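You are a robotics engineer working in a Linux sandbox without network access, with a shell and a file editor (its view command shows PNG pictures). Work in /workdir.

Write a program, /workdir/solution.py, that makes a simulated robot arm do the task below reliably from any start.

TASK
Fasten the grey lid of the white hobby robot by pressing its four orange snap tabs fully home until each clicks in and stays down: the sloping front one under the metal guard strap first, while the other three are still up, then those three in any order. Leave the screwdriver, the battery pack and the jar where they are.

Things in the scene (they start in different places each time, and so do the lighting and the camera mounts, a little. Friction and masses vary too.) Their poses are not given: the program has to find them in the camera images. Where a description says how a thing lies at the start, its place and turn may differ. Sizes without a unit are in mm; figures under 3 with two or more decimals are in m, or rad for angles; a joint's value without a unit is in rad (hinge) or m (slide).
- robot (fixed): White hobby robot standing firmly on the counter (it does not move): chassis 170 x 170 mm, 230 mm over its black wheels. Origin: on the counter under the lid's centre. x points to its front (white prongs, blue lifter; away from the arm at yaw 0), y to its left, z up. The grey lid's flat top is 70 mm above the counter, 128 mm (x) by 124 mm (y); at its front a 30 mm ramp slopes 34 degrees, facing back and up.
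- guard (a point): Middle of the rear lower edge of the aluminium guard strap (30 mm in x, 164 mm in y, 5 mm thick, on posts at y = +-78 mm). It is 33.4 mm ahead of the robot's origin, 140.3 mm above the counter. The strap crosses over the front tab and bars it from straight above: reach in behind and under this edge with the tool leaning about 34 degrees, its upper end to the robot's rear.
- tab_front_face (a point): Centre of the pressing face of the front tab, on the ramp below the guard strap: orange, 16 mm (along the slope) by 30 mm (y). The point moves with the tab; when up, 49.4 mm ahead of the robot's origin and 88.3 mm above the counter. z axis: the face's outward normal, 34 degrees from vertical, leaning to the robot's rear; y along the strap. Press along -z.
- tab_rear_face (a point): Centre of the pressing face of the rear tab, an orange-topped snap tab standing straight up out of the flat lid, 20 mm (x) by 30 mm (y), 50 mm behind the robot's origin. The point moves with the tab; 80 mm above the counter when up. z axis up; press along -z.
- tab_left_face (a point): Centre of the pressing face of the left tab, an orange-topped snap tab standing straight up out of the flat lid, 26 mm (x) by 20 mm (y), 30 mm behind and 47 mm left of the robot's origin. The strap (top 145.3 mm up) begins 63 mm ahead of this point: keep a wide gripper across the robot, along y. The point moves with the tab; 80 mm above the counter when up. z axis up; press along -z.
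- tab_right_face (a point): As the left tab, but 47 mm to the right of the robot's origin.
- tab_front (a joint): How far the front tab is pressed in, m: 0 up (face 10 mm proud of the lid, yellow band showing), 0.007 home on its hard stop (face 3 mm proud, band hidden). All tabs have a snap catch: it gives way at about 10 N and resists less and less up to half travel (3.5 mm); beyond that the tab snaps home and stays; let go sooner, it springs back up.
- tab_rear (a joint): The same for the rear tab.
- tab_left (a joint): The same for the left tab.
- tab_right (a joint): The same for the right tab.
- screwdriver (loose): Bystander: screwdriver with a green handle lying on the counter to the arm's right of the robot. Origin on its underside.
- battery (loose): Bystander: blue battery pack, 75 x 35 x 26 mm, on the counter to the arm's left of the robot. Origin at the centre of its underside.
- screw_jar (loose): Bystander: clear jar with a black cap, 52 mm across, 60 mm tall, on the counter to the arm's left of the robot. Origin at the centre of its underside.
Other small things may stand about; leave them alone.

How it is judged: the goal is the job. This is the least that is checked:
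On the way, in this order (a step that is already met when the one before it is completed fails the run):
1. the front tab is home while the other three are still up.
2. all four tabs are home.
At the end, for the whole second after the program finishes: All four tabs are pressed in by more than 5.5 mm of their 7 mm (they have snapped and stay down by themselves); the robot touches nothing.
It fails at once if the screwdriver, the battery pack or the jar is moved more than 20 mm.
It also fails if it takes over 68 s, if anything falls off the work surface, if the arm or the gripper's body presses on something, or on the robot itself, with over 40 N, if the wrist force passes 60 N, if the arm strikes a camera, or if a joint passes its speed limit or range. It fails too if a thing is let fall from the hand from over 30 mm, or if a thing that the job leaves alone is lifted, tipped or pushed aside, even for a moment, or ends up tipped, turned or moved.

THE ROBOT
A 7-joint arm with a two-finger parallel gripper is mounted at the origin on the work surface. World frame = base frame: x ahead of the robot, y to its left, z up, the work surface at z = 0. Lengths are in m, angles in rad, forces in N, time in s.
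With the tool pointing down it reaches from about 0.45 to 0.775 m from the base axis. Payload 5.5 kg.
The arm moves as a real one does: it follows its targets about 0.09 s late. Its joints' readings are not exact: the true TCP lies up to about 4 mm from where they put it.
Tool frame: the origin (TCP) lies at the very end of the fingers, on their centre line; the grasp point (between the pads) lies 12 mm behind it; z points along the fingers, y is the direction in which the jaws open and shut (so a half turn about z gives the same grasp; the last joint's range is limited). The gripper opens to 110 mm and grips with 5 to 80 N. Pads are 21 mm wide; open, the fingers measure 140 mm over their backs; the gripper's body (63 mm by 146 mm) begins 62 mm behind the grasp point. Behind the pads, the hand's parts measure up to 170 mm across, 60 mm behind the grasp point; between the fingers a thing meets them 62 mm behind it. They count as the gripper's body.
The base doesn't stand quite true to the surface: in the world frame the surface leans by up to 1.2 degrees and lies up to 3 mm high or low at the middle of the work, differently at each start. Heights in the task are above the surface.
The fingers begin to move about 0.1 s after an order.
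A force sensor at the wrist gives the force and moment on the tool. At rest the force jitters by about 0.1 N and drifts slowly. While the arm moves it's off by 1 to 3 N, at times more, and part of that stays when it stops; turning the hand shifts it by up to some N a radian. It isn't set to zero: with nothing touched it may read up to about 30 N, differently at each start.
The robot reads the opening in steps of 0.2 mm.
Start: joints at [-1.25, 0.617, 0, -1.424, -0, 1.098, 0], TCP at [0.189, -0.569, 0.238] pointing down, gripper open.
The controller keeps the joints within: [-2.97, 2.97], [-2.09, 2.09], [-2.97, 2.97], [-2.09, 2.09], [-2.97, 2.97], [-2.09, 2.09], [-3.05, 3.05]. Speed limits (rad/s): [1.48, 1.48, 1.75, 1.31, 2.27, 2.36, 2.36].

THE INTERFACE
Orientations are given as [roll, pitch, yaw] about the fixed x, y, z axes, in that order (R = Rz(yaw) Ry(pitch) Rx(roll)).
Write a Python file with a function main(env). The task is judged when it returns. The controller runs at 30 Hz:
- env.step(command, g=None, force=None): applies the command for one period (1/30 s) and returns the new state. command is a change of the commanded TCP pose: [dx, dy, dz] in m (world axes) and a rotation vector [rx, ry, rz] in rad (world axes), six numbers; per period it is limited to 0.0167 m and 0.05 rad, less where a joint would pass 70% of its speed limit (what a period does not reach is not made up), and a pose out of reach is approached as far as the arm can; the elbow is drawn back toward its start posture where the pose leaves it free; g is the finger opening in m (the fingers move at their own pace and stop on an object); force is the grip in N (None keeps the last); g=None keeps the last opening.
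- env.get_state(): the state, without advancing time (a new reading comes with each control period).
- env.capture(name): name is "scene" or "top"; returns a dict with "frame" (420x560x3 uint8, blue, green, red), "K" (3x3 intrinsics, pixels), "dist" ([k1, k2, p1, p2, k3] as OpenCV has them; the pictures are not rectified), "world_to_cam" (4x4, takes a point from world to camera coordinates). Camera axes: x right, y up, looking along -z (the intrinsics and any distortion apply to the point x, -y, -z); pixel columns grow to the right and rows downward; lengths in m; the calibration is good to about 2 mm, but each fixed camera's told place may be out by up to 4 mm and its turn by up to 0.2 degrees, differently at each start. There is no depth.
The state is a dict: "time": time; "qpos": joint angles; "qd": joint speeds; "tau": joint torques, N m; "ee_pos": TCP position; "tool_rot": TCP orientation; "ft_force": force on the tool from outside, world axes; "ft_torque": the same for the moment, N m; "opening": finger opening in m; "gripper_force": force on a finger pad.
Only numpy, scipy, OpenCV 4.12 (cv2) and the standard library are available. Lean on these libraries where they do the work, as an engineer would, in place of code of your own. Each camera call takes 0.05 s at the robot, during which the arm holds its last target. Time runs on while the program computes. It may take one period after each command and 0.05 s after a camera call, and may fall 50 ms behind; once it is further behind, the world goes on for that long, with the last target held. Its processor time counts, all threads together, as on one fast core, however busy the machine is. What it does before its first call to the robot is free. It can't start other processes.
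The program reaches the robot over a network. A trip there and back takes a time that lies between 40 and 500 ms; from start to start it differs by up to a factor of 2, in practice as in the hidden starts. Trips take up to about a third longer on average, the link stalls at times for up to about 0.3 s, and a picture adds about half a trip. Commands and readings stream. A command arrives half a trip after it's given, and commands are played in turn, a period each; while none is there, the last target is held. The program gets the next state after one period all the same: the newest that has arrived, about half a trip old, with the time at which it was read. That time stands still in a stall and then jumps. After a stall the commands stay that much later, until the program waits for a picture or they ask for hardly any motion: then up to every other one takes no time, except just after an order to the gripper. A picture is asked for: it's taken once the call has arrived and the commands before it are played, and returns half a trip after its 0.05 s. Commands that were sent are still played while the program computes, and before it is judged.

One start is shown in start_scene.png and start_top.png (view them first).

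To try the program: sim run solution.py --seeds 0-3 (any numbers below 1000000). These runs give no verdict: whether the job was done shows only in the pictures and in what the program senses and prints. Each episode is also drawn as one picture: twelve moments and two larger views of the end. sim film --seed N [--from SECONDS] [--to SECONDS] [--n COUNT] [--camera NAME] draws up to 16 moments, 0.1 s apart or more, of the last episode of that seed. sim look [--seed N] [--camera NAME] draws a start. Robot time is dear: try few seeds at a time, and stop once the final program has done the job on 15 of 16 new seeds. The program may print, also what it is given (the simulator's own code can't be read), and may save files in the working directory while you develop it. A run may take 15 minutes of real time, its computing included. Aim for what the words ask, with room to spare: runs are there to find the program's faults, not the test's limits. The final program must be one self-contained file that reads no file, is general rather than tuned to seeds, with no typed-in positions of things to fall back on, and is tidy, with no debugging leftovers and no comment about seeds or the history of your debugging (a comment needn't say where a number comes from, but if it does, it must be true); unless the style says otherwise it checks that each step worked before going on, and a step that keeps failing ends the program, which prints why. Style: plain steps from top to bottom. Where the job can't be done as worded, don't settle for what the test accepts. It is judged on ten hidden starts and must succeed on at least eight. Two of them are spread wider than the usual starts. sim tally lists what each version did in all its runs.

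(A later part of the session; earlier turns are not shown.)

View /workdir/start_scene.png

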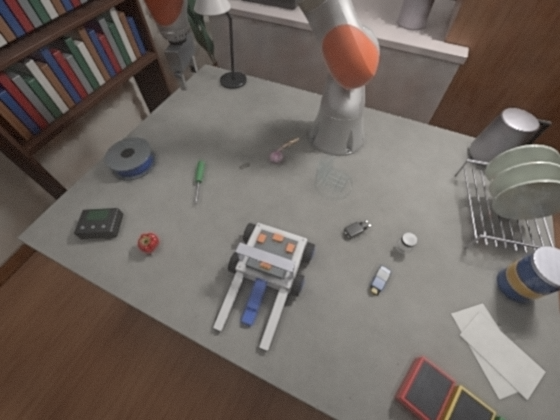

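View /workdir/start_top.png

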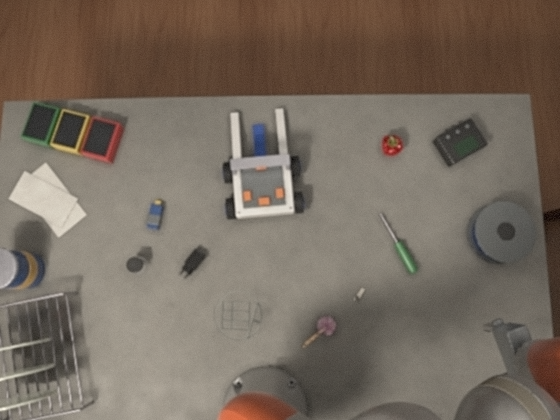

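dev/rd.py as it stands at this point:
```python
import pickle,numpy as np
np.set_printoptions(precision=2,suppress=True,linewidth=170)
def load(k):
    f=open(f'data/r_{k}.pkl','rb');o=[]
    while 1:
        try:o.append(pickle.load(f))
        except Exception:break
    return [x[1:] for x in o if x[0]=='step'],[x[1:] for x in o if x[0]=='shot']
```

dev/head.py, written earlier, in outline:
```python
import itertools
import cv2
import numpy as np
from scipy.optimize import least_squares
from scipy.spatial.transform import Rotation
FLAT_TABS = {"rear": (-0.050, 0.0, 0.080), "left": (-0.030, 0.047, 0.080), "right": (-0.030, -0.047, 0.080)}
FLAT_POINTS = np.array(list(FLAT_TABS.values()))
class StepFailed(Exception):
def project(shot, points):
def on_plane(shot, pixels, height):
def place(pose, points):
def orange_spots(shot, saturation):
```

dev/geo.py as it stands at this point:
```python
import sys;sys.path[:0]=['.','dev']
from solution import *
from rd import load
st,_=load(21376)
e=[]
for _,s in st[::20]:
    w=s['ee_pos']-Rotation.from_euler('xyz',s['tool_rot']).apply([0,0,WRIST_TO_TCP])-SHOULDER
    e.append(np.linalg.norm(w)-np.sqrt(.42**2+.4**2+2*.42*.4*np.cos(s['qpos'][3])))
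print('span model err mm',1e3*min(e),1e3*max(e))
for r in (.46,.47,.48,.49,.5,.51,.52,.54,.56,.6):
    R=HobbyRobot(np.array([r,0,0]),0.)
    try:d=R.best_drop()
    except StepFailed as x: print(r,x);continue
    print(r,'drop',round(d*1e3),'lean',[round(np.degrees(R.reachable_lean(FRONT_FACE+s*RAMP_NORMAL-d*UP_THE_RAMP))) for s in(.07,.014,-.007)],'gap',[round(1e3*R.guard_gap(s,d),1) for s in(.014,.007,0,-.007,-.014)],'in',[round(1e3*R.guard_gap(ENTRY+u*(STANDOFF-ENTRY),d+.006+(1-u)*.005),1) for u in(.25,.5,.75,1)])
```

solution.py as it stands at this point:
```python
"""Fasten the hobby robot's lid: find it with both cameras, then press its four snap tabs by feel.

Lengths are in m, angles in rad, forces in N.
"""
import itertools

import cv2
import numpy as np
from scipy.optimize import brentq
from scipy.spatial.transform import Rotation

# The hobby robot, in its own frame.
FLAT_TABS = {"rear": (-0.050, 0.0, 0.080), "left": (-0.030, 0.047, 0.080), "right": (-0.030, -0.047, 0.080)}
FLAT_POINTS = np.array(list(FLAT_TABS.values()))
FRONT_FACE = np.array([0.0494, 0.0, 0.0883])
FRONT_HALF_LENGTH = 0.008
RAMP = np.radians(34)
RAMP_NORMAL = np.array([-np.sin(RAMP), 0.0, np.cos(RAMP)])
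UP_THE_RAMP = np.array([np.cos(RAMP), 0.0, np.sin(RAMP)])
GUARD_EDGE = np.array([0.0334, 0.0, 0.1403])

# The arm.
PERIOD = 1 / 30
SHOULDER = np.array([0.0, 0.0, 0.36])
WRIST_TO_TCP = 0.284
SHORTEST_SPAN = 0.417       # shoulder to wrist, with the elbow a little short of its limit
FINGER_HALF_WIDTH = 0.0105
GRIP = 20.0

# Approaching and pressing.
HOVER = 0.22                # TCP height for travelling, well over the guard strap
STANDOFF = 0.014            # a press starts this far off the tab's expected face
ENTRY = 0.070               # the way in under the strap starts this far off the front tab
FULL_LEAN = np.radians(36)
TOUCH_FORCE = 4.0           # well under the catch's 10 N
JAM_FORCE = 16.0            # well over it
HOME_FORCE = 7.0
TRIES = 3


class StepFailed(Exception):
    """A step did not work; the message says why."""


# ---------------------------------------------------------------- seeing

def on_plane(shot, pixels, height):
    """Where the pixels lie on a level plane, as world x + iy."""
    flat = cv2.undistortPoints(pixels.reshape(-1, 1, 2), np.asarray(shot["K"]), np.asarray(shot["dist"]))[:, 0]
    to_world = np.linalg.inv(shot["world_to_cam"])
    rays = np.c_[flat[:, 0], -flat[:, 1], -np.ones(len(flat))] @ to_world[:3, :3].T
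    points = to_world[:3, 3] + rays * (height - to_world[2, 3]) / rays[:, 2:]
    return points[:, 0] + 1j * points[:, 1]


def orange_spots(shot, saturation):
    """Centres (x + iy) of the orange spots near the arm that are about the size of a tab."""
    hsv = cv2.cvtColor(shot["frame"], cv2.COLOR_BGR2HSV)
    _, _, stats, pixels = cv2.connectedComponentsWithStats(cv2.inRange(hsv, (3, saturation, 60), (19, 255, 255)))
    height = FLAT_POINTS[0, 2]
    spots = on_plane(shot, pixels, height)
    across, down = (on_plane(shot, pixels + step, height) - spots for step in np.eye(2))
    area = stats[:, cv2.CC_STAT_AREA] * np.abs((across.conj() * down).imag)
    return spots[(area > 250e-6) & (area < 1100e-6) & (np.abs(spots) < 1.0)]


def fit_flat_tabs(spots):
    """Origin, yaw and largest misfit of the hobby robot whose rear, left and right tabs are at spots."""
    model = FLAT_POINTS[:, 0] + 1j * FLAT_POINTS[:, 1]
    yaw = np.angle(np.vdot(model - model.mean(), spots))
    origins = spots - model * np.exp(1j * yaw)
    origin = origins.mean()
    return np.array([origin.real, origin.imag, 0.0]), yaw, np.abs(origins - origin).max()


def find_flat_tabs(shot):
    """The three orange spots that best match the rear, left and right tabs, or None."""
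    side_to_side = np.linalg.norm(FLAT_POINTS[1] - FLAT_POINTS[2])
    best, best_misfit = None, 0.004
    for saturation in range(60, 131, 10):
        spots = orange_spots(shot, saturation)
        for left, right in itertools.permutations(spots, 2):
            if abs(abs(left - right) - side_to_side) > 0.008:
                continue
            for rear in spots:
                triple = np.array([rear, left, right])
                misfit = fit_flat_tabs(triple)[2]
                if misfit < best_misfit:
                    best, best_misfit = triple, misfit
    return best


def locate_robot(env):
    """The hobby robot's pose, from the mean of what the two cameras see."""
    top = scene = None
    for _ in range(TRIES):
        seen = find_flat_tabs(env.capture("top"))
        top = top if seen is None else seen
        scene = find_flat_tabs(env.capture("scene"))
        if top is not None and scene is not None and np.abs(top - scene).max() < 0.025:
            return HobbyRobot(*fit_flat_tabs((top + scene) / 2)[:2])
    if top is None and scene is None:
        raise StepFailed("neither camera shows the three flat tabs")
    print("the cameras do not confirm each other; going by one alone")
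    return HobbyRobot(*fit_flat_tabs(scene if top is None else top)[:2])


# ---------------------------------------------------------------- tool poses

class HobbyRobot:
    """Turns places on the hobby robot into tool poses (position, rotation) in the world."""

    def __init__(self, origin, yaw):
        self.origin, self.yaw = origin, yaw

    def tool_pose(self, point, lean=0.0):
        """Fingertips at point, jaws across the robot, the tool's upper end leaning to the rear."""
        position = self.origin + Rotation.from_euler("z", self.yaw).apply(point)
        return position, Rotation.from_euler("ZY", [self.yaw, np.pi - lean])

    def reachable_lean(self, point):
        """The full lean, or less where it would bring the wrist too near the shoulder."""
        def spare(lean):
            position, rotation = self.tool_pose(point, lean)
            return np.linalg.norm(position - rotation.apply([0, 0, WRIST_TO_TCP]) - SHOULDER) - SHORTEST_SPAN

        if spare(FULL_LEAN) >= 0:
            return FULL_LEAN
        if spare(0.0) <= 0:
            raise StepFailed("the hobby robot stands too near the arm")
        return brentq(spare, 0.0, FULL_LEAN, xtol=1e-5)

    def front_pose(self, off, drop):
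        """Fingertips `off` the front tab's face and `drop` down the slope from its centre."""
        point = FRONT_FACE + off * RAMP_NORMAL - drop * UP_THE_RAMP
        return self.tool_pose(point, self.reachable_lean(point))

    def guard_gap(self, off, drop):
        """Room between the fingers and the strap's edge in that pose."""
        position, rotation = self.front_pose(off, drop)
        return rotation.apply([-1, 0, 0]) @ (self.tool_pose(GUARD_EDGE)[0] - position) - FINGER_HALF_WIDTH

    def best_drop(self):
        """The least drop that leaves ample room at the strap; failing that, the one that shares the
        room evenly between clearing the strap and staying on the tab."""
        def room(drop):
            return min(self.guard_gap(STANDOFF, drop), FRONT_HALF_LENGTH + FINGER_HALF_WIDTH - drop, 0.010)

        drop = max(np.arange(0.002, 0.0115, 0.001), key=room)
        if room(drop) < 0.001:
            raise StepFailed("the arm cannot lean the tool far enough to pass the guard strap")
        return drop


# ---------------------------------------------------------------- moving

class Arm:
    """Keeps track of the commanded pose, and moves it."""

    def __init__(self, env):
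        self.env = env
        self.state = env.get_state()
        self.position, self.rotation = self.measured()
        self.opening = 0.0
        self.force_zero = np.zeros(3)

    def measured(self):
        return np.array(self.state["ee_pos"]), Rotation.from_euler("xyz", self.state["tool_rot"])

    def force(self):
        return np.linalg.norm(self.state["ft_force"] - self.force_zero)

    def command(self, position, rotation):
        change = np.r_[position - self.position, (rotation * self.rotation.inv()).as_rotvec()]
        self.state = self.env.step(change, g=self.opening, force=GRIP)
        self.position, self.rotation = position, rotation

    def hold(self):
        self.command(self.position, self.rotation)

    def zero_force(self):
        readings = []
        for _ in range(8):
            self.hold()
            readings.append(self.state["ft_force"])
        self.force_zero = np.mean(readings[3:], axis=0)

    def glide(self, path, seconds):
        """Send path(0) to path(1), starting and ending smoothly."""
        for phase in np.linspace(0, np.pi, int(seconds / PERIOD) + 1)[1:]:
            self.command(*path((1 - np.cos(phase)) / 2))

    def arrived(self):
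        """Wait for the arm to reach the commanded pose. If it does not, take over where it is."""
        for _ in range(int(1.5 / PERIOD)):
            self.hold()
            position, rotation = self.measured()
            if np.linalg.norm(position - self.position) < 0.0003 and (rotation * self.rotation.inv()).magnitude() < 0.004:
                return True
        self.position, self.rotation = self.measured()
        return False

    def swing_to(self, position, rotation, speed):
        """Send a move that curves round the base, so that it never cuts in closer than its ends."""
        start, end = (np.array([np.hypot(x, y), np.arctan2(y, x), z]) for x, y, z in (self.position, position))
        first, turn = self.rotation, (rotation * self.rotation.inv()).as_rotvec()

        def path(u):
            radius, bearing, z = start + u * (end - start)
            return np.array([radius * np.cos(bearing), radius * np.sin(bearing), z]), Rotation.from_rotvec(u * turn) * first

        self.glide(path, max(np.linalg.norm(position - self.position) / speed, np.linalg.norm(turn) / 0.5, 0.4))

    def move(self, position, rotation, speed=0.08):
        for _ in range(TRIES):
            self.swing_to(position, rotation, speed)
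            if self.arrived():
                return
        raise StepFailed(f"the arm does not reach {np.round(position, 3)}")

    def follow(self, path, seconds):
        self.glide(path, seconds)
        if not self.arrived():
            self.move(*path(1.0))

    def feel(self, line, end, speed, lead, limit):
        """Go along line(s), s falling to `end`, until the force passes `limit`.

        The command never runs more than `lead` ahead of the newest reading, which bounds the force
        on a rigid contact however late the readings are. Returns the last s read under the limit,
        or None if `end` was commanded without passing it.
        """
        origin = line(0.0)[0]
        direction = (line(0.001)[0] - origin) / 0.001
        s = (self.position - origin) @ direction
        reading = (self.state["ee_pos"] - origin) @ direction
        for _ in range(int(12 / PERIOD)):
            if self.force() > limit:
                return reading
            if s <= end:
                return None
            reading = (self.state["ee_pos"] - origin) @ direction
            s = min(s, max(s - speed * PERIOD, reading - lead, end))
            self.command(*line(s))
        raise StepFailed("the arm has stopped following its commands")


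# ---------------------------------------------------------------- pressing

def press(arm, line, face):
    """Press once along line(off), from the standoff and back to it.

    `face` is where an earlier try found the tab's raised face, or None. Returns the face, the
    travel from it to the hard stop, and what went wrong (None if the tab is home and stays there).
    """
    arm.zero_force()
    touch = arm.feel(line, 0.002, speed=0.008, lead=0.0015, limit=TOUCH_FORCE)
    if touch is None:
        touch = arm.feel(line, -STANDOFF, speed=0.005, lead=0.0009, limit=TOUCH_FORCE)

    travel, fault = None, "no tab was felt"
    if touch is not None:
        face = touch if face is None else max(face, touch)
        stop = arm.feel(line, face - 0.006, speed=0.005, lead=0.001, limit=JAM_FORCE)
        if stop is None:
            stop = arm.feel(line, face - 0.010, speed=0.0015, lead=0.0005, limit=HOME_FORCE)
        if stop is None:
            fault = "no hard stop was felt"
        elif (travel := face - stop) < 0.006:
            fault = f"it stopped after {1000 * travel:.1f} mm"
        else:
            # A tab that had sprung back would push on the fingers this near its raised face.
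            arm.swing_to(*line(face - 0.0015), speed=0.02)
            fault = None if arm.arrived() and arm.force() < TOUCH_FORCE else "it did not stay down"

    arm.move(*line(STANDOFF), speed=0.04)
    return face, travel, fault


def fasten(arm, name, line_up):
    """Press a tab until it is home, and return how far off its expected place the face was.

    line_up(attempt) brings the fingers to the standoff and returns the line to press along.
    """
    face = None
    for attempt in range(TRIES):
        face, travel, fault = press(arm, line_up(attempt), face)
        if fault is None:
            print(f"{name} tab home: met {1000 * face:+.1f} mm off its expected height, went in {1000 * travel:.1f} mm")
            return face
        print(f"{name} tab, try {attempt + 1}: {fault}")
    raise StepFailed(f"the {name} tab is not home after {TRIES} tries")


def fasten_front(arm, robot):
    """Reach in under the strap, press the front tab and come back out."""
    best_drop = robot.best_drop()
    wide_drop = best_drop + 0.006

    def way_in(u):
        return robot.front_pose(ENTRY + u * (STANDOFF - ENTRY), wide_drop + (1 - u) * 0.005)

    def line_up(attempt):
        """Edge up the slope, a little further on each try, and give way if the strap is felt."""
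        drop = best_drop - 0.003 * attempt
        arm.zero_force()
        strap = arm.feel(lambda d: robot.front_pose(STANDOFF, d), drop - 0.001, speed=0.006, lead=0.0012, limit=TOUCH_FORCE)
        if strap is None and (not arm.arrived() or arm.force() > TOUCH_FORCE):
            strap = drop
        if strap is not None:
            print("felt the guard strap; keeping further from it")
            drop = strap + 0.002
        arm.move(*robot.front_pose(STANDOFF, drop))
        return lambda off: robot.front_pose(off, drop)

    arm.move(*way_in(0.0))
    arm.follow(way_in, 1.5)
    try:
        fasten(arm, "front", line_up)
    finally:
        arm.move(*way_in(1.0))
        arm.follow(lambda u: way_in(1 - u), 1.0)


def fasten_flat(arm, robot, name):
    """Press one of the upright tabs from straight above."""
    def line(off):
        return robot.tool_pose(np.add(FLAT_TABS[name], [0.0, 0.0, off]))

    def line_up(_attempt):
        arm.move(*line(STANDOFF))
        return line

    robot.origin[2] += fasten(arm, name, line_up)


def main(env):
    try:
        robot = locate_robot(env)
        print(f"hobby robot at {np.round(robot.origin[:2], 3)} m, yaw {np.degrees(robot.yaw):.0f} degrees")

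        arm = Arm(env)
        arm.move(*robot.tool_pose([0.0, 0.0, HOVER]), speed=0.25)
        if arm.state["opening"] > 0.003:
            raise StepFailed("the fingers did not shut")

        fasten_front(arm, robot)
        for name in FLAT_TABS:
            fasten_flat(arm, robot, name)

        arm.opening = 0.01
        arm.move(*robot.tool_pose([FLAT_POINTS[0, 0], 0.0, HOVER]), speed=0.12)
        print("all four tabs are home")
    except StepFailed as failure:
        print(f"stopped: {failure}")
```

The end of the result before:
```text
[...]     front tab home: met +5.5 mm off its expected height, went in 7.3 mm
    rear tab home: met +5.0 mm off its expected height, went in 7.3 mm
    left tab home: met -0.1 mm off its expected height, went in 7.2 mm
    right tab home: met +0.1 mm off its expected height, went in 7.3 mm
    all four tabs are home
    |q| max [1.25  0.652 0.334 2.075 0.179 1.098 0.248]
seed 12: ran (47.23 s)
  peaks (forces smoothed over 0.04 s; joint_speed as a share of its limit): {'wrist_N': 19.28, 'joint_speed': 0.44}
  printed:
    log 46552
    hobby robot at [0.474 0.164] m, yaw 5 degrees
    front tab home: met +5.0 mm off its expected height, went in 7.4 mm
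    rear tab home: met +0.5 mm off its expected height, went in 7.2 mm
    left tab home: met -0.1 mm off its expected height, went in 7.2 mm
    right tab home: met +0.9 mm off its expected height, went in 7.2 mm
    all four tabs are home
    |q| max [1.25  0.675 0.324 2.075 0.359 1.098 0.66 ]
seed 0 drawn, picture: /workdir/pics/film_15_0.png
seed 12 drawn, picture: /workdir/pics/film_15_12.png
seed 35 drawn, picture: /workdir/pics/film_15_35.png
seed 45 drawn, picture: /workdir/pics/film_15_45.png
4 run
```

```bash
cd /workdir; cat > dev/chk.py <<'E'
import sys;sys.path.insert(0,'dev')
from rd import *
import cv2
from scipy.ndimage import median_filter
from head import project,find_flat_tabs
keys=sys.argv[1:];rows=[];crops=[]
for k in keys:
    st,sh=load(k)
    T=np.array([s['time'] for _,s in st]);F=np.array([s['ft_force'] for _,s in st]);f=np.linalg.norm(F-F[:5].mean(0),axis=1)
    im=np.full((110,1400,3),255,np.uint8)
    for y in(0,10,20):cv2.line(im,(0,105-4*y),(1400,105-4*y),(200,200,200))
    cv2.polylines(im,[np.c_[T*25,105-4*f].astype(np.int32)],False,(0,0,200));cv2.putText(im,k,(2,15),0,.5,(0,0,0));rows.append(im)
    sc=[c for n,c in sh if n=='scene'];o=find_flat_tabs(sc[0])[1];u,v=project(sc[0],np.array([[o[0],o[1],.08]]))[0].astype(int)
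    crops.append(np.vstack([cv2.resize(c['frame'][v-35:v+35,u-35:u+35],None,fx=5,fy=5,interpolation=cv2.INTER_CUBIC) for c in(sc[0],sc[-1])]))
crops=np.hstack((crops*4)[:4])
cv2.imwrite('a.png',np.vstack(rows+[crops]))
E
python3 dev/chk.py 42186 21691 27162 46552 54058 29602 32677
for dx in 0.010 -0.010; do cat solution.py > dev/run.py; cat >> dev/run.py <<E

_loc=locate_robot
def locate_robot(env):
    r=_loc(env); r.origin+=Rotation.from_euler('z',r.yaw).apply([$dx,0,0]); return r
E
cat dev/log.py >> dev/run.py; echo DX $dx; sim run dev/run.py --seeds 45; cp data/r_27162.pkl data/r_dx$dx.pkl; done
```

View /workdir/a.png

```text
DX 0.010
seed 45: ran (41.64 s)
  peaks (forces smoothed over 0.04 s; joint_speed as a share of its limit): {'wrist_N': 19.46, 'joint_speed': 0.42}
  printed:
    log 27162
    hobby robot at [0.504 0.052] m, yaw 14 degrees
    front tab home: met +10.9 mm off its expected height, went in 7.5 mm
    rear tab home: met +4.8 mm off its expected height, went in 7.1 mm
    left tab home: met +0.1 mm off its expected height, went in 7.2 mm
    right tab home: met -0.2 mm off its expected height, went in 7.1 mm
    all four tabs are home
    |q| max [1.25  0.665 0.33  2.075 0.182 1.098 0.244]
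seed 45 drawn, picture: /workdir/pics/film_16_45.png
1 run
DX -0.010
seed 45: ran (58.68 s)
  peaks (forces smoothed over 0.04 s; joint_speed as a share of its limit): {'wrist_N': 51.87, 'joint_speed': 0.37}
  printed:
    log 27162
    hobby robot at [0.485 0.047] m, yaw 14 degrees
    front tab, try 1: it stopped after 0.2 mm
    front tab, try 2: it stopped after 1.4 mm
    front tab home: met -0.0 mm off its expected height, went in 7.3 mm
    rear tab home: met +5.2 mm off its expected height, went in 7.5 mm
    left tab home: met -0.4 mm off its expected height, went in 7.2 mm
    right tab home: met -0.1 mm off its expected height, went in 7.2 mm
    all four tabs are home
    |q| max [1.25  0.638 0.339 2.076 0.176 1.098 0.254]
seed 45 drawn, picture: /workdir/pics/film_17_45.png
1 run
```

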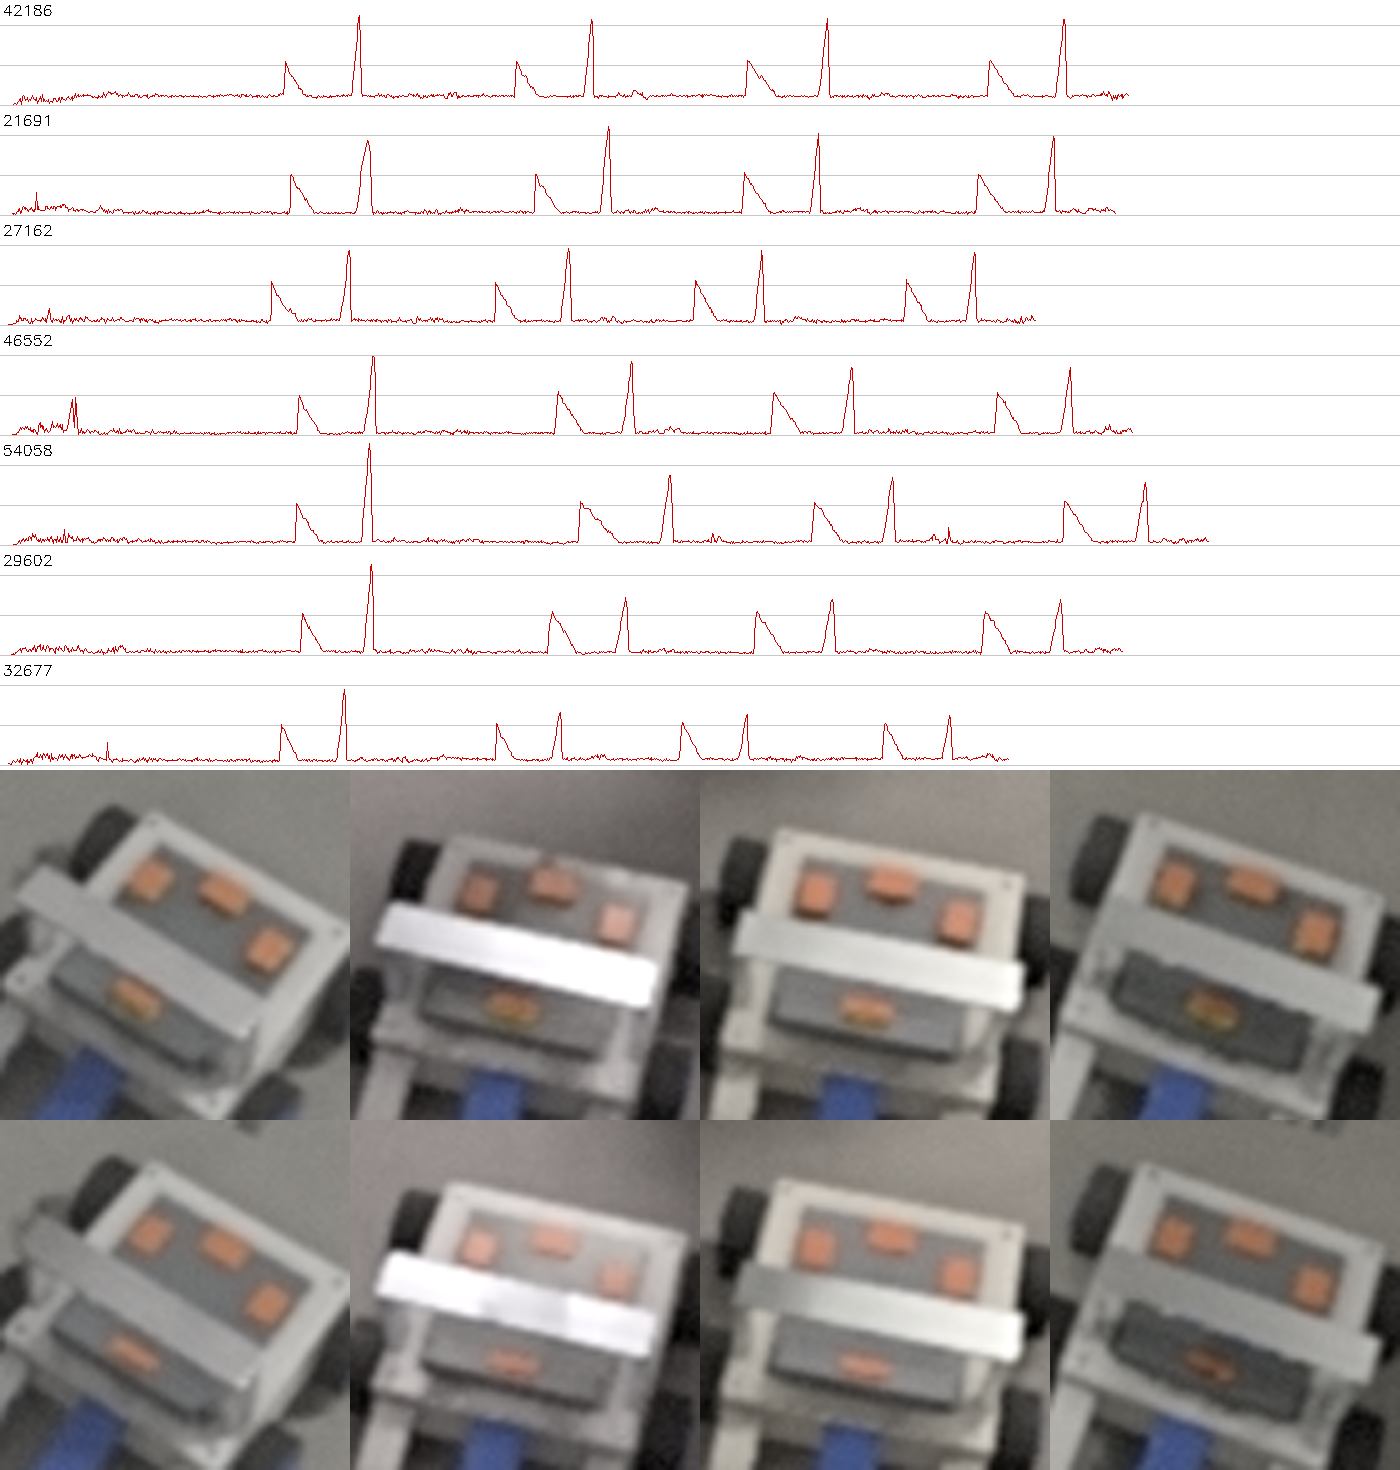

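```bash
cd /workdir; python3 - <<'E'
s=open('solution.py').read()
s=s.replace("FULL_LEAN = np","LEAST_OVERLAP = 0.004       # of the fingertips with the front tab\nFULL_LEAN = np")
s=s.replace("""            return min(self.guard_gap(STANDOFF, drop), FRONT_HALF_LENGTH + FINGER_HALF_WIDTH - drop, 0.010)
""","""            on_tab = FRONT_HALF_LENGTH + FINGER_HALF_WIDTH - LEAST_OVERLAP - drop
            return min(self.guard_gap(STANDOFF, drop), on_tab, 0.009)
""")
s=s.replace("lead=0.0009","lead=0.0007").replace("speed=0.005, lead=0.001,","speed=0.005, lead=0.0008,")
open('solution.py','w').write(s)
import sys;sys.path.insert(0,'dev')
from rd import *
st,_=load(46552)
for _,x in st[62:85]: print('%.2f'%x['time'],x['ee_pos'],'%.2f'%x['qd'][0],x['ft_force'])
E
python3 dev/geo.py | cut -c1-70
for e in "0.008,0,0.010" "-0.013,0,0"; do cat solution.py > dev/run.py; cat >> dev/run.py <<E

_loc=locate_robot
def locate_robot(env):
    r=_loc(env); r.origin+=Rotation.from_euler('z',r.yaw).apply([$e]); return r
E
cat dev/log.py >> dev/run.py; echo ERR $e; sim run dev/run.py --seeds 45; done
```

```text
2.56 [ 0.52 -0.13  0.23] 0.63 [ 7.83 23.66 -6.2 ]
2.59 [ 0.52 -0.11  0.23] 0.62 [ 8.34 23.55 -5.71]
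2.63 [ 0.52 -0.1   0.23] 0.62 [ 7.83 24.73 -6.66]
2.66 [ 0.53 -0.09  0.23] 0.61 [ 7.82 24.9  -6.19]
2.69 [ 0.53 -0.07  0.23] 0.60 [ 7.61 24.89 -7.19]
2.70 [ 0.53 -0.07  0.23] 0.60 [ 7.7  25.19 -7.44]
2.70 [ 0.53 -0.07  0.23] 0.60 [ 7.7  25.19 -7.44]
2.70 [ 0.53 -0.07  0.23] 0.60 [ 7.7  25.19 -7.44]
2.70 [ 0.53 -0.07  0.23] 0.60 [ 7.7  25.19 -7.44]
2.70 [ 0.53 -0.07  0.23] 0.60 [ 7.7  25.19 -7.44]
2.90 [ 0.52 -0.    0.22] 0.29 [ 6.41 32.64 -6.23]
2.93 [0.52 0.   0.22] 0.14 [ 6.26 28.57 -6.1 ]
2.97 [0.52 0.   0.22] 0.06 [ 7.01 25.79 -6.54]
3.00 [0.52 0.01 0.22] 0.13 [ 8.2  15.83 -6.1 ]
3.02 [0.52 0.01 0.22] 0.22 [ 8.38 14.51 -6.5 ]
3.04 [0.52 0.01 0.22] 0.34 [ 8.46 17.45 -7.02]
3.09 [0.52 0.02 0.22] 0.46 [ 8.43 21.82 -5.88]
3.13 [0.52 0.04 0.22] 0.49 [ 7.76 23.5  -6.27]
3.16 [0.52 0.04 0.22] 0.49 [ 7.11 23.96 -5.87]
3.17 [0.51 0.05 0.22] 0.49 [ 7.64 23.83 -6.5 ]
3.21 [0.51 0.06 0.22] 0.48 [ 6.99 23.43 -6.13]
3.26 [0.51 0.07 0.22] 0.46 [ 8.77 23.63 -6.74]
3.29 [0.51 0.08 0.22] 0.44 [ 7.3  23.82 -6.42]
span model err mm -0.25990392755204095 0.1593383720276953
0.46 drop 11 lean [10, 15, 18] gap [np.float64(2.8), np.float64(1.3), 
0.47 drop 10 lean [12, 18, 20] gap [np.float64(3.6), np.float64(2.3), 
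0.48 drop 10 lean [14, 20, 22] gap [np.float64(5.2), np.float64(4.2), 
0.49 drop 9 lean [16, 22, 25] gap [np.float64(6.0), np.float64(5.3), n
0.5 drop 8 lean [18, 25, 27] gap [np.float64(6.7), np.float64(6.4), np
0.51 drop 7 lean [21, 27, 30] gap [np.float64(7.5), np.float64(7.4), n
0.52 drop 6 lean [23, 30, 33] gap [np.float64(8.3), np.float64(8.5), n
0.54 drop 3 lean [28, 35, 36] gap [np.float64(9.0), np.float64(9.9), n
0.56 drop 3 lean [32, 36, 36] gap [np.float64(9.6), np.float64(9.9), n
0.6 drop 3 lean [36, 36, 36] gap [np.float64(9.6), np.float64(9.9), np
ERR 0.008,0,0.010
seed 45: ran (48.38 s)
  peaks (forces smoothed over 0.04 s; joint_speed as a share of its limit): {'wrist_N': 17.79, 'joint_speed': 0.42}
  printed:
    log 27162
    hobby robot at [0.502 0.052] m, yaw 14 degrees
    felt the guard strap; keeping further from it
    front tab home: met +1.3 mm off its expected height, went in 7.3 mm
    rear tab home: met -5.1 mm off its expected height, went in 7.2 mm
    left tab home: met -0.1 mm off its expected height, went in 7.1 mm
    right tab home: met -0.0 mm off its expected height, went in 7.2 mm
    all four tabs are home
    |q| max [1.25  0.663 0.335 2.076 0.177 1.098 0.246]
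seed 45 drawn, picture: /workdir/pics/film_18_45.png
1 run
ERR -0.013,0,0
seed 45: ran (63.13 s)
  peaks (forces smoothed over 0.04 s; joint_speed as a share of its limit): {'wrist_N': 44.92, 'joint_speed': 0.37}
  printed:
    log 27162
    hobby robot at [0.482 0.047] m, yaw 14 degrees
    front tab, try 1: it stopped after 0.2 mm
    front tab, try 2: it stopped after 2.0 mm
    front tab home: met -1.7 mm off its expected height, went in 7.4 mm
    rear tab home: met +4.9 mm off its expected height, went in 7.2 mm
    left tab home: met -0.1 mm off its expected height, went in 7.2 mm
    right tab home: met -0.1 mm off its expected height, went in 7.2 mm
    all four tabs are home
    |q| max [1.25  0.638 0.34  2.076 0.175 1.098 0.255]
seed 45 drawn, picture: /workdir/pics/film_19_45.png
1 run
```

```bash
cd /workdir; sim run solution.py --seeds 1001-1008 | grep -v drawn | sed 's/(forces smoothed.*limit)//; s/ off its expected height//'
```

```text
seed 1001: ran (51.31 s)
  peaks : {'wrist_N': 17.14, 'joint_speed': 0.7}
  printed:
    hobby robot at [ 0.508 -0.14 ] m, yaw 32 degrees
    front tab home: met +0.1 mm, went in 7.1 mm
    rear tab home: met +0.5 mm, went in 7.1 mm
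    left tab home: met +0.4 mm, went in 7.1 mm
    right tab home: met -0.9 mm, went in 7.2 mm
    all four tabs are home
seed 1002: ran (52.97 s)
  peaks : {'wrist_N': 20.7, 'joint_speed': 0.7}
  printed:
    hobby robot at [ 0.556 -0.1  ] m, yaw -34 degrees
    front tab home: met +3.3 mm, went in 7.1 mm
    rear tab home: met +3.7 mm, went in 7.2 mm
    left tab home: met -0.4 mm, went in 7.1 mm
    right tab home: met +0.7 mm, went in 7.1 mm
    all four tabs are home
seed 1003: ran (51.98 s)
  peaks : {'wrist_N': 22.88, 'joint_speed': 0.55}
  printed:
    hobby robot at [ 0.618 -0.152] m, yaw 14 degrees
    front tab home: met +1.6 mm, went in 7.2 mm
    rear tab home: met +2.1 mm, went in 7.1 mm
    left tab home: met +0.4 mm, went in 7.1 mm
    right tab home: met -0.5 mm, went in 7.1 mm
    all four tabs are home
seed 1004: ran (49.86 s)
  peaks : {'wrist_N': 18.55, 'joint_speed': 0.7}
  printed:
    hobby robot at [ 0.557 -0.065] m, yaw -26 degrees
    front tab home: met +1.8 mm, went in 7.1 mm
    rear tab home: met +1.2 mm, went in 7.2 mm
    left tab home: met +0.9 mm, went in 7.2 mm
    right tab home: met -1.6 mm, went in 7.1 mm
    all four tabs are home
seed 1005: ran (42.46 s)
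  peaks : {'wrist_N': 16.39, 'joint_speed': 0.4}
  printed:
    hobby robot at [0.455 0.139] m, yaw 20 degrees
    front tab home: met +4.5 mm, went in 7.4 mm
    rear tab home: met +3.0 mm, went in 7.3 mm
    left tab home: met +0.6 mm, went in 7.2 mm
    right tab home: met -1.3 mm, went in 7.2 mm
    all four tabs are home
seed 1006: ran (45.07 s)
  peaks : {'wrist_N': 18.86, 'joint_speed': 0.63}
  printed:
    hobby robot at [0.65  0.098] m, yaw -4 degrees
    front tab home: met +6.3 mm, went in 7.3 mm
    rear tab home: met +6.6 mm, went in 7.2 mm
    left tab home: met +1.1 mm, went in 7.2 mm
    right tab home: met -1.7 mm, went in 7.1 mm
    all four tabs are home
seed 1007: ran (50.1 s)
  peaks : {'wrist_N': 18.49, 'joint_speed': 0.62}
  printed:
    hobby robot at [0.609 0.023] m, yaw -3 degrees
    front tab home: met +1.8 mm, went in 7.3 mm
    rear tab home: met +1.5 mm, went in 7.2 mm
    left tab home: met +0.0 mm, went in 7.2 mm
    right tab home: met +0.5 mm, went in 7.2 mm
    all four tabs are home
seed 1008: ran (48.22 s)
  peaks : {'wrist_N': 22.27, 'joint_speed': 0.62}
  printed:
    hobby robot at [0.615 0.012] m, yaw 8 degrees
    front tab home: met +7.4 mm, went in 7.3 mm
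    rear tab home: met +6.2 mm, went in 7.3 mm
    left tab home: met +0.7 mm, went in 7.2 mm
    right tab home: met -0.8 mm, went in 7.2 mm
    all four tabs are home
8 run
```

```bash
cd /workdir; sim run solution.py --seeds 1009-1016 | sed 's/(forces smoothed.*limit)//; s/ off its expected height//'; sim tally
```

```text
seed 1009: ran (48.44 s)
  peaks : {'wrist_N': 25.8, 'joint_speed': 0.57}
  printed:
    hobby robot at [ 0.541 -0.011] m, yaw 19 degrees
    front tab home: met +3.4 mm, went in 7.2 mm
    rear tab home: met +2.0 mm, went in 7.2 mm
    left tab home: met +0.7 mm, went in 7.1 mm
    right tab home: met -0.7 mm, went in 7.2 mm
    all four tabs are home
seed 1010: ran (42.22 s)
  peaks : {'wrist_N': 16.31, 'joint_speed': 0.64}
  printed:
    hobby robot at [ 0.653 -0.051] m, yaw -10 degrees
    front tab home: met +3.8 mm, went in 7.2 mm
    rear tab home: met +5.7 mm, went in 7.3 mm
    left tab home: met +0.5 mm, went in 7.1 mm
    right tab home: met -0.6 mm, went in 7.2 mm
    all four tabs are home
seed 1011: ran (47.67 s)
  peaks : {'wrist_N': 18.61, 'joint_speed': 0.61}
  printed:
    hobby robot at [ 0.635 -0.072] m, yaw -19 degrees
    front tab home: met +5.2 mm, went in 7.1 mm
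    rear tab home: met +4.0 mm, went in 7.2 mm
    left tab home: met +0.5 mm, went in 7.2 mm
    right tab home: met -0.9 mm, went in 7.1 mm
    all four tabs are home
seed 1012: ran (43.33 s)
  peaks : {'wrist_N': 19.72, 'joint_speed': 0.62}
  printed:
    hobby robot at [0.606 0.073] m, yaw 3 degrees
    front tab home: met +4.4 mm, went in 7.3 mm
    rear tab home: met +4.3 mm, went in 7.3 mm
    left tab home: met -0.7 mm, went in 7.2 mm
    right tab home: met +1.3 mm, went in 7.2 mm
    all four tabs are home
seed 1013: ran (45.78 s)
  peaks : {'wrist_N': 14.92, 'joint_speed': 0.62}
  printed:
    hobby robot at [ 0.65  -0.162] m, yaw 8 degrees
    front tab home: met -1.7 mm, went in 7.2 mm
    rear tab home: met -1.5 mm, went in 7.2 mm
    left tab home: met +0.5 mm, went in 7.2 mm
    right tab home: met -1.1 mm, went in 7.1 mm
    all four tabs are home
seed 1014: ran (45.28 s)
  peaks : {'wrist_N': 17.55, 'joint_speed': 0.59}
  printed:
    hobby robot at [0.541 0.073] m, yaw 15 degrees
    front tab home: met +1.9 mm, went in 7.2 mm
    rear tab home: met -0.3 mm, went in 7.2 mm
    left tab home: met -0.4 mm, went in 7.2 mm
    right tab home: met +1.1 mm, went in 7.2 mm
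    all four tabs are home
seed 1015: ran (43.9 s)
  peaks : {'wrist_N': 17.31, 'joint_speed': 0.44}
  printed:
    hobby robot at [0.513 0.028] m, yaw 5 degrees
    front tab home: met +4.4 mm, went in 7.5 mm
    rear tab home: met +3.2 mm, went in 7.2 mm
    left tab home: met +0.7 mm, went in 7.1 mm
    right tab home: met -0.7 mm, went in 7.2 mm
    all four tabs are home
seed 1016: ran (45.3 s)
  peaks : {'wrist_N': 18.84, 'joint_speed': 0.41}
  printed:
    hobby robot at [ 0.469 -0.037] m, yaw -23 degrees
    front tab home: met +2.8 mm, went in 7.3 mm
    rear tab home: met +2.0 mm, went in 7.1 mm
    left tab home: met +0.6 mm, went in 7.2 mm
    right tab home: met -0.8 mm, went in 7.1 mm
    all four tabs are home
seed 1009 drawn, picture: /workdir/pics/film_35_1009.png
seed 1010 drawn, picture: /workdir/pics/film_35_1010.png
seed 1011 drawn, picture: /workdir/pics/film_35_1011.png
seed 1012 drawn, picture: /workdir/pics/film_35_1012.png
seed 1013 drawn, picture: /workdir/pics/film_35_1013.png
seed 1014 drawn, picture: /workdir/pics/film_35_1014.png
seed 1015 drawn, picture: /workdir/pics/film_35_1015.png
seed 1016 drawn, picture: /workdir/pics/film_35_1016.png
8 run
version 1, dev/grab.py: 6 runs, on seeds 0-5; peak wrist force 0 N, highest fall 0 mm, largest shift of a thing to be left alone 0 mm
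version 2, dev/run.py: 1 runs, on seeds 1; peak wrist force 60 N, highest fall 0 mm, largest shift of a thing to be left alone 0 mm
version 3, dev/run.py: 1 runs, on seeds 1; peak wrist force 27 N, highest fall 0 mm, largest shift of a thing to be left alone 0 mm
version 4, dev/run.py: 7 runs, on seeds 0,2-4,12,35,45; peak wrist force 24 N, highest fall 0 mm, largest shift of a thing to be left alone 0 mm
version 5, dev/run.py: 1 runs, on seeds 45; peak wrist force 20 N, highest fall 0 mm, largest shift of a thing to be left alone 0 mm
version 6, dev/run.py: 1 runs, on seeds 45; peak wrist force 52 N, highest fall 0 mm, largest shift of a thing to be left alone 0 mm
version 7, dev/run.py: 1 runs, on seeds 45; peak wrist force 18 N, highest fall 0 mm, largest shift of a thing to be left alone 0 mm
version 8, dev/run.py: 1 runs, on seeds 45; peak wrist force 45 N, highest fall 0 mm, largest shift of a thing to be left alone 0 mm
version 9, solution.py as it stands: 16 runs, on seeds 1001-1016; peak wrist force 26 N, highest fall 0 mm, largest shift of a thing to be left alone 0 mm
```

View /workdir/pics/film_35_1016.png

```bash
cd /workdir; rm -rf a.png b.png __pycache__; sed -n '10,40p;235,340p' solution.py
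```

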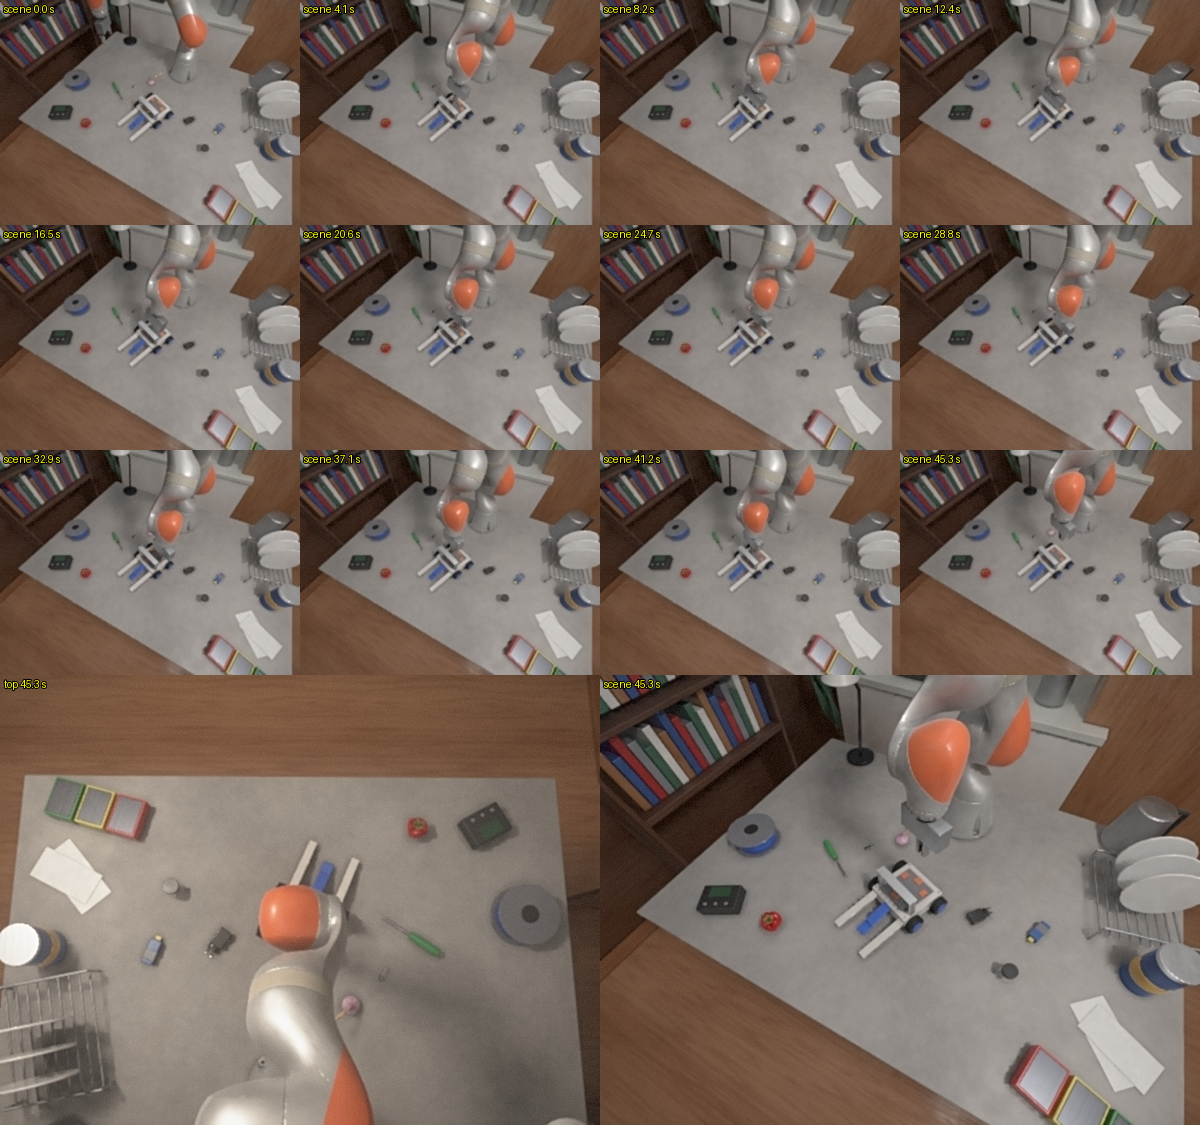

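```text
from scipy.spatial.transform import Rotation

# The hobby robot, in its own frame.
FLAT_TABS = {"rear": (-0.050, 0.0, 0.080), "left": (-0.030, 0.047, 0.080), "right": (-0.030, -0.047, 0.080)}
FLAT_POINTS = np.array(list(FLAT_TABS.values()))
FRONT_FACE = np.array([0.0494, 0.0, 0.0883])
FRONT_HALF_LENGTH = 0.008
RAMP = np.radians(34)
RAMP_NORMAL = np.array([-np.sin(RAMP), 0.0, np.cos(RAMP)])
UP_THE_RAMP = np.array([np.cos(RAMP), 0.0, np.sin(RAMP)])
GUARD_EDGE = np.array([0.0334, 0.0, 0.1403])

# The arm.
PERIOD = 1 / 30
SHOULDER = np.array([0.0, 0.0, 0.36])
WRIST_TO_TCP = 0.284
SHORTEST_SPAN = 0.417       # shoulder to wrist, with the elbow a little short of its limit
FINGER_HALF_WIDTH = 0.0105
GRIP = 20.0

# Approaching and pressing.
HOVER = 0.22                # TCP height for travelling, well over the guard strap
STANDOFF = 0.014            # a press starts this far off the tab's expected face
ENTRY = 0.070               # the way in under the strap starts this far off the front tab
LEAST_OVERLAP = 0.004       # of the fingertips with the front tab
FULL_LEAN = np.radians(36)
TOUCH_FORCE = 4.0           # well under the catch's 10 N
JAM_FORCE = 16.0            # well over it
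HOME_FORCE = 7.0
TRIES = 3

        origin = line(0.0)[0]
        direction = (line(0.001)[0] - origin) / 0.001
        s = (self.position - origin) @ direction
        reading = (self.state["ee_pos"] - origin) @ direction
        for _ in range(int(12 / PERIOD)):
            if self.force() > limit:
                return reading
            if s <= end:
                return None
            reading = (self.state["ee_pos"] - origin) @ direction
            s = min(s, max(s - speed * PERIOD, reading - lead, end))
            self.command(*line(s))
        raise StepFailed("the arm has stopped following its commands")


# ---------------------------------------------------------------- pressing

def press(arm, line, face):
    """Press once along line(off), from the standoff and back to it.

    `face` is where an earlier try found the tab's raised face, or None. Returns the face, the
    travel from it to the hard stop, and what went wrong (None if the tab is home and stays there).
    """
    arm.zero_force()
    touch = arm.feel(line, 0.002, speed=0.008, lead=0.0015, limit=TOUCH_FORCE)
    if touch is None:
        touch = arm.feel(line, -STANDOFF, speed=0.005, lead=0.0007, limit=TOUCH_FORCE)

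    travel, fault = None, "no tab was felt"
    if touch is not None:
        face = touch if face is None else max(face, touch)
        stop = arm.feel(line, face - 0.006, speed=0.005, lead=0.0008, limit=JAM_FORCE)
        if stop is None:
            stop = arm.feel(line, face - 0.010, speed=0.0015, lead=0.0005, limit=HOME_FORCE)
        if stop is None:
            fault = "no hard stop was felt"
        elif (travel := face - stop) < 0.006:
            fault = f"it stopped after {1000 * travel:.1f} mm"
        else:
            # A tab that had sprung back would push on the fingers this near its raised face.
            arm.swing_to(*line(face - 0.0015), speed=0.02)
            fault = None if arm.arrived() and arm.force() < TOUCH_FORCE else "it did not stay down"

    arm.move(*line(STANDOFF), speed=0.04)
    return face, travel, fault


def fasten(arm, name, line_up):
    """Press a tab until it is home, and return how far off its expected place the face was.

    line_up(attempt) brings the fingers to the standoff and returns the line to press along.
    """
    face = None
    for attempt in range(TRIES):
        face, travel, fault = press(arm, line_up(attempt), face)
        if fault is None:
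            print(f"{name} tab home: met {1000 * face:+.1f} mm off its expected height, went in {1000 * travel:.1f} mm")
            return face
        print(f"{name} tab, try {attempt + 1}: {fault}")
    raise StepFailed(f"the {name} tab is not home after {TRIES} tries")


def fasten_front(arm, robot):
    """Reach in under the strap, press the front tab and come back out."""
    best_drop = robot.best_drop()
    wide_drop = best_drop + 0.006

    def way_in(u):
        return robot.front_pose(ENTRY + u * (STANDOFF - ENTRY), wide_drop + (1 - u) * 0.005)

    def line_up(attempt):
        """Edge up the slope, a little further on each try, and give way if the strap is felt."""
        drop = best_drop - 0.003 * attempt
        arm.zero_force()
        strap = arm.feel(lambda d: robot.front_pose(STANDOFF, d), drop - 0.001, speed=0.006, lead=0.0012, limit=TOUCH_FORCE)
        if strap is None and (not arm.arrived() or arm.force() > TOUCH_FORCE):
            strap = drop
        if strap is not None:
            print("felt the guard strap; keeping further from it")
            drop = strap + 0.002
        arm.move(*robot.front_pose(STANDOFF, drop))
        return lambda off: robot.front_pose(off, drop)

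    arm.move(*way_in(0.0))
    arm.follow(way_in, 1.5)
    try:
        fasten(arm, "front", line_up)
    finally:
        arm.move(*way_in(1.0))
        arm.follow(lambda u: way_in(1 - u), 1.0)


def fasten_flat(arm, robot, name):
    """Press one of the upright tabs from straight above."""
    def line(off):
        return robot.tool_pose(np.add(FLAT_TABS[name], [0.0, 0.0, off]))

    def line_up(_attempt):
        arm.move(*line(STANDOFF))
        return line

    robot.origin[2] += fasten(arm, name, line_up)


def main(env):
    try:
```

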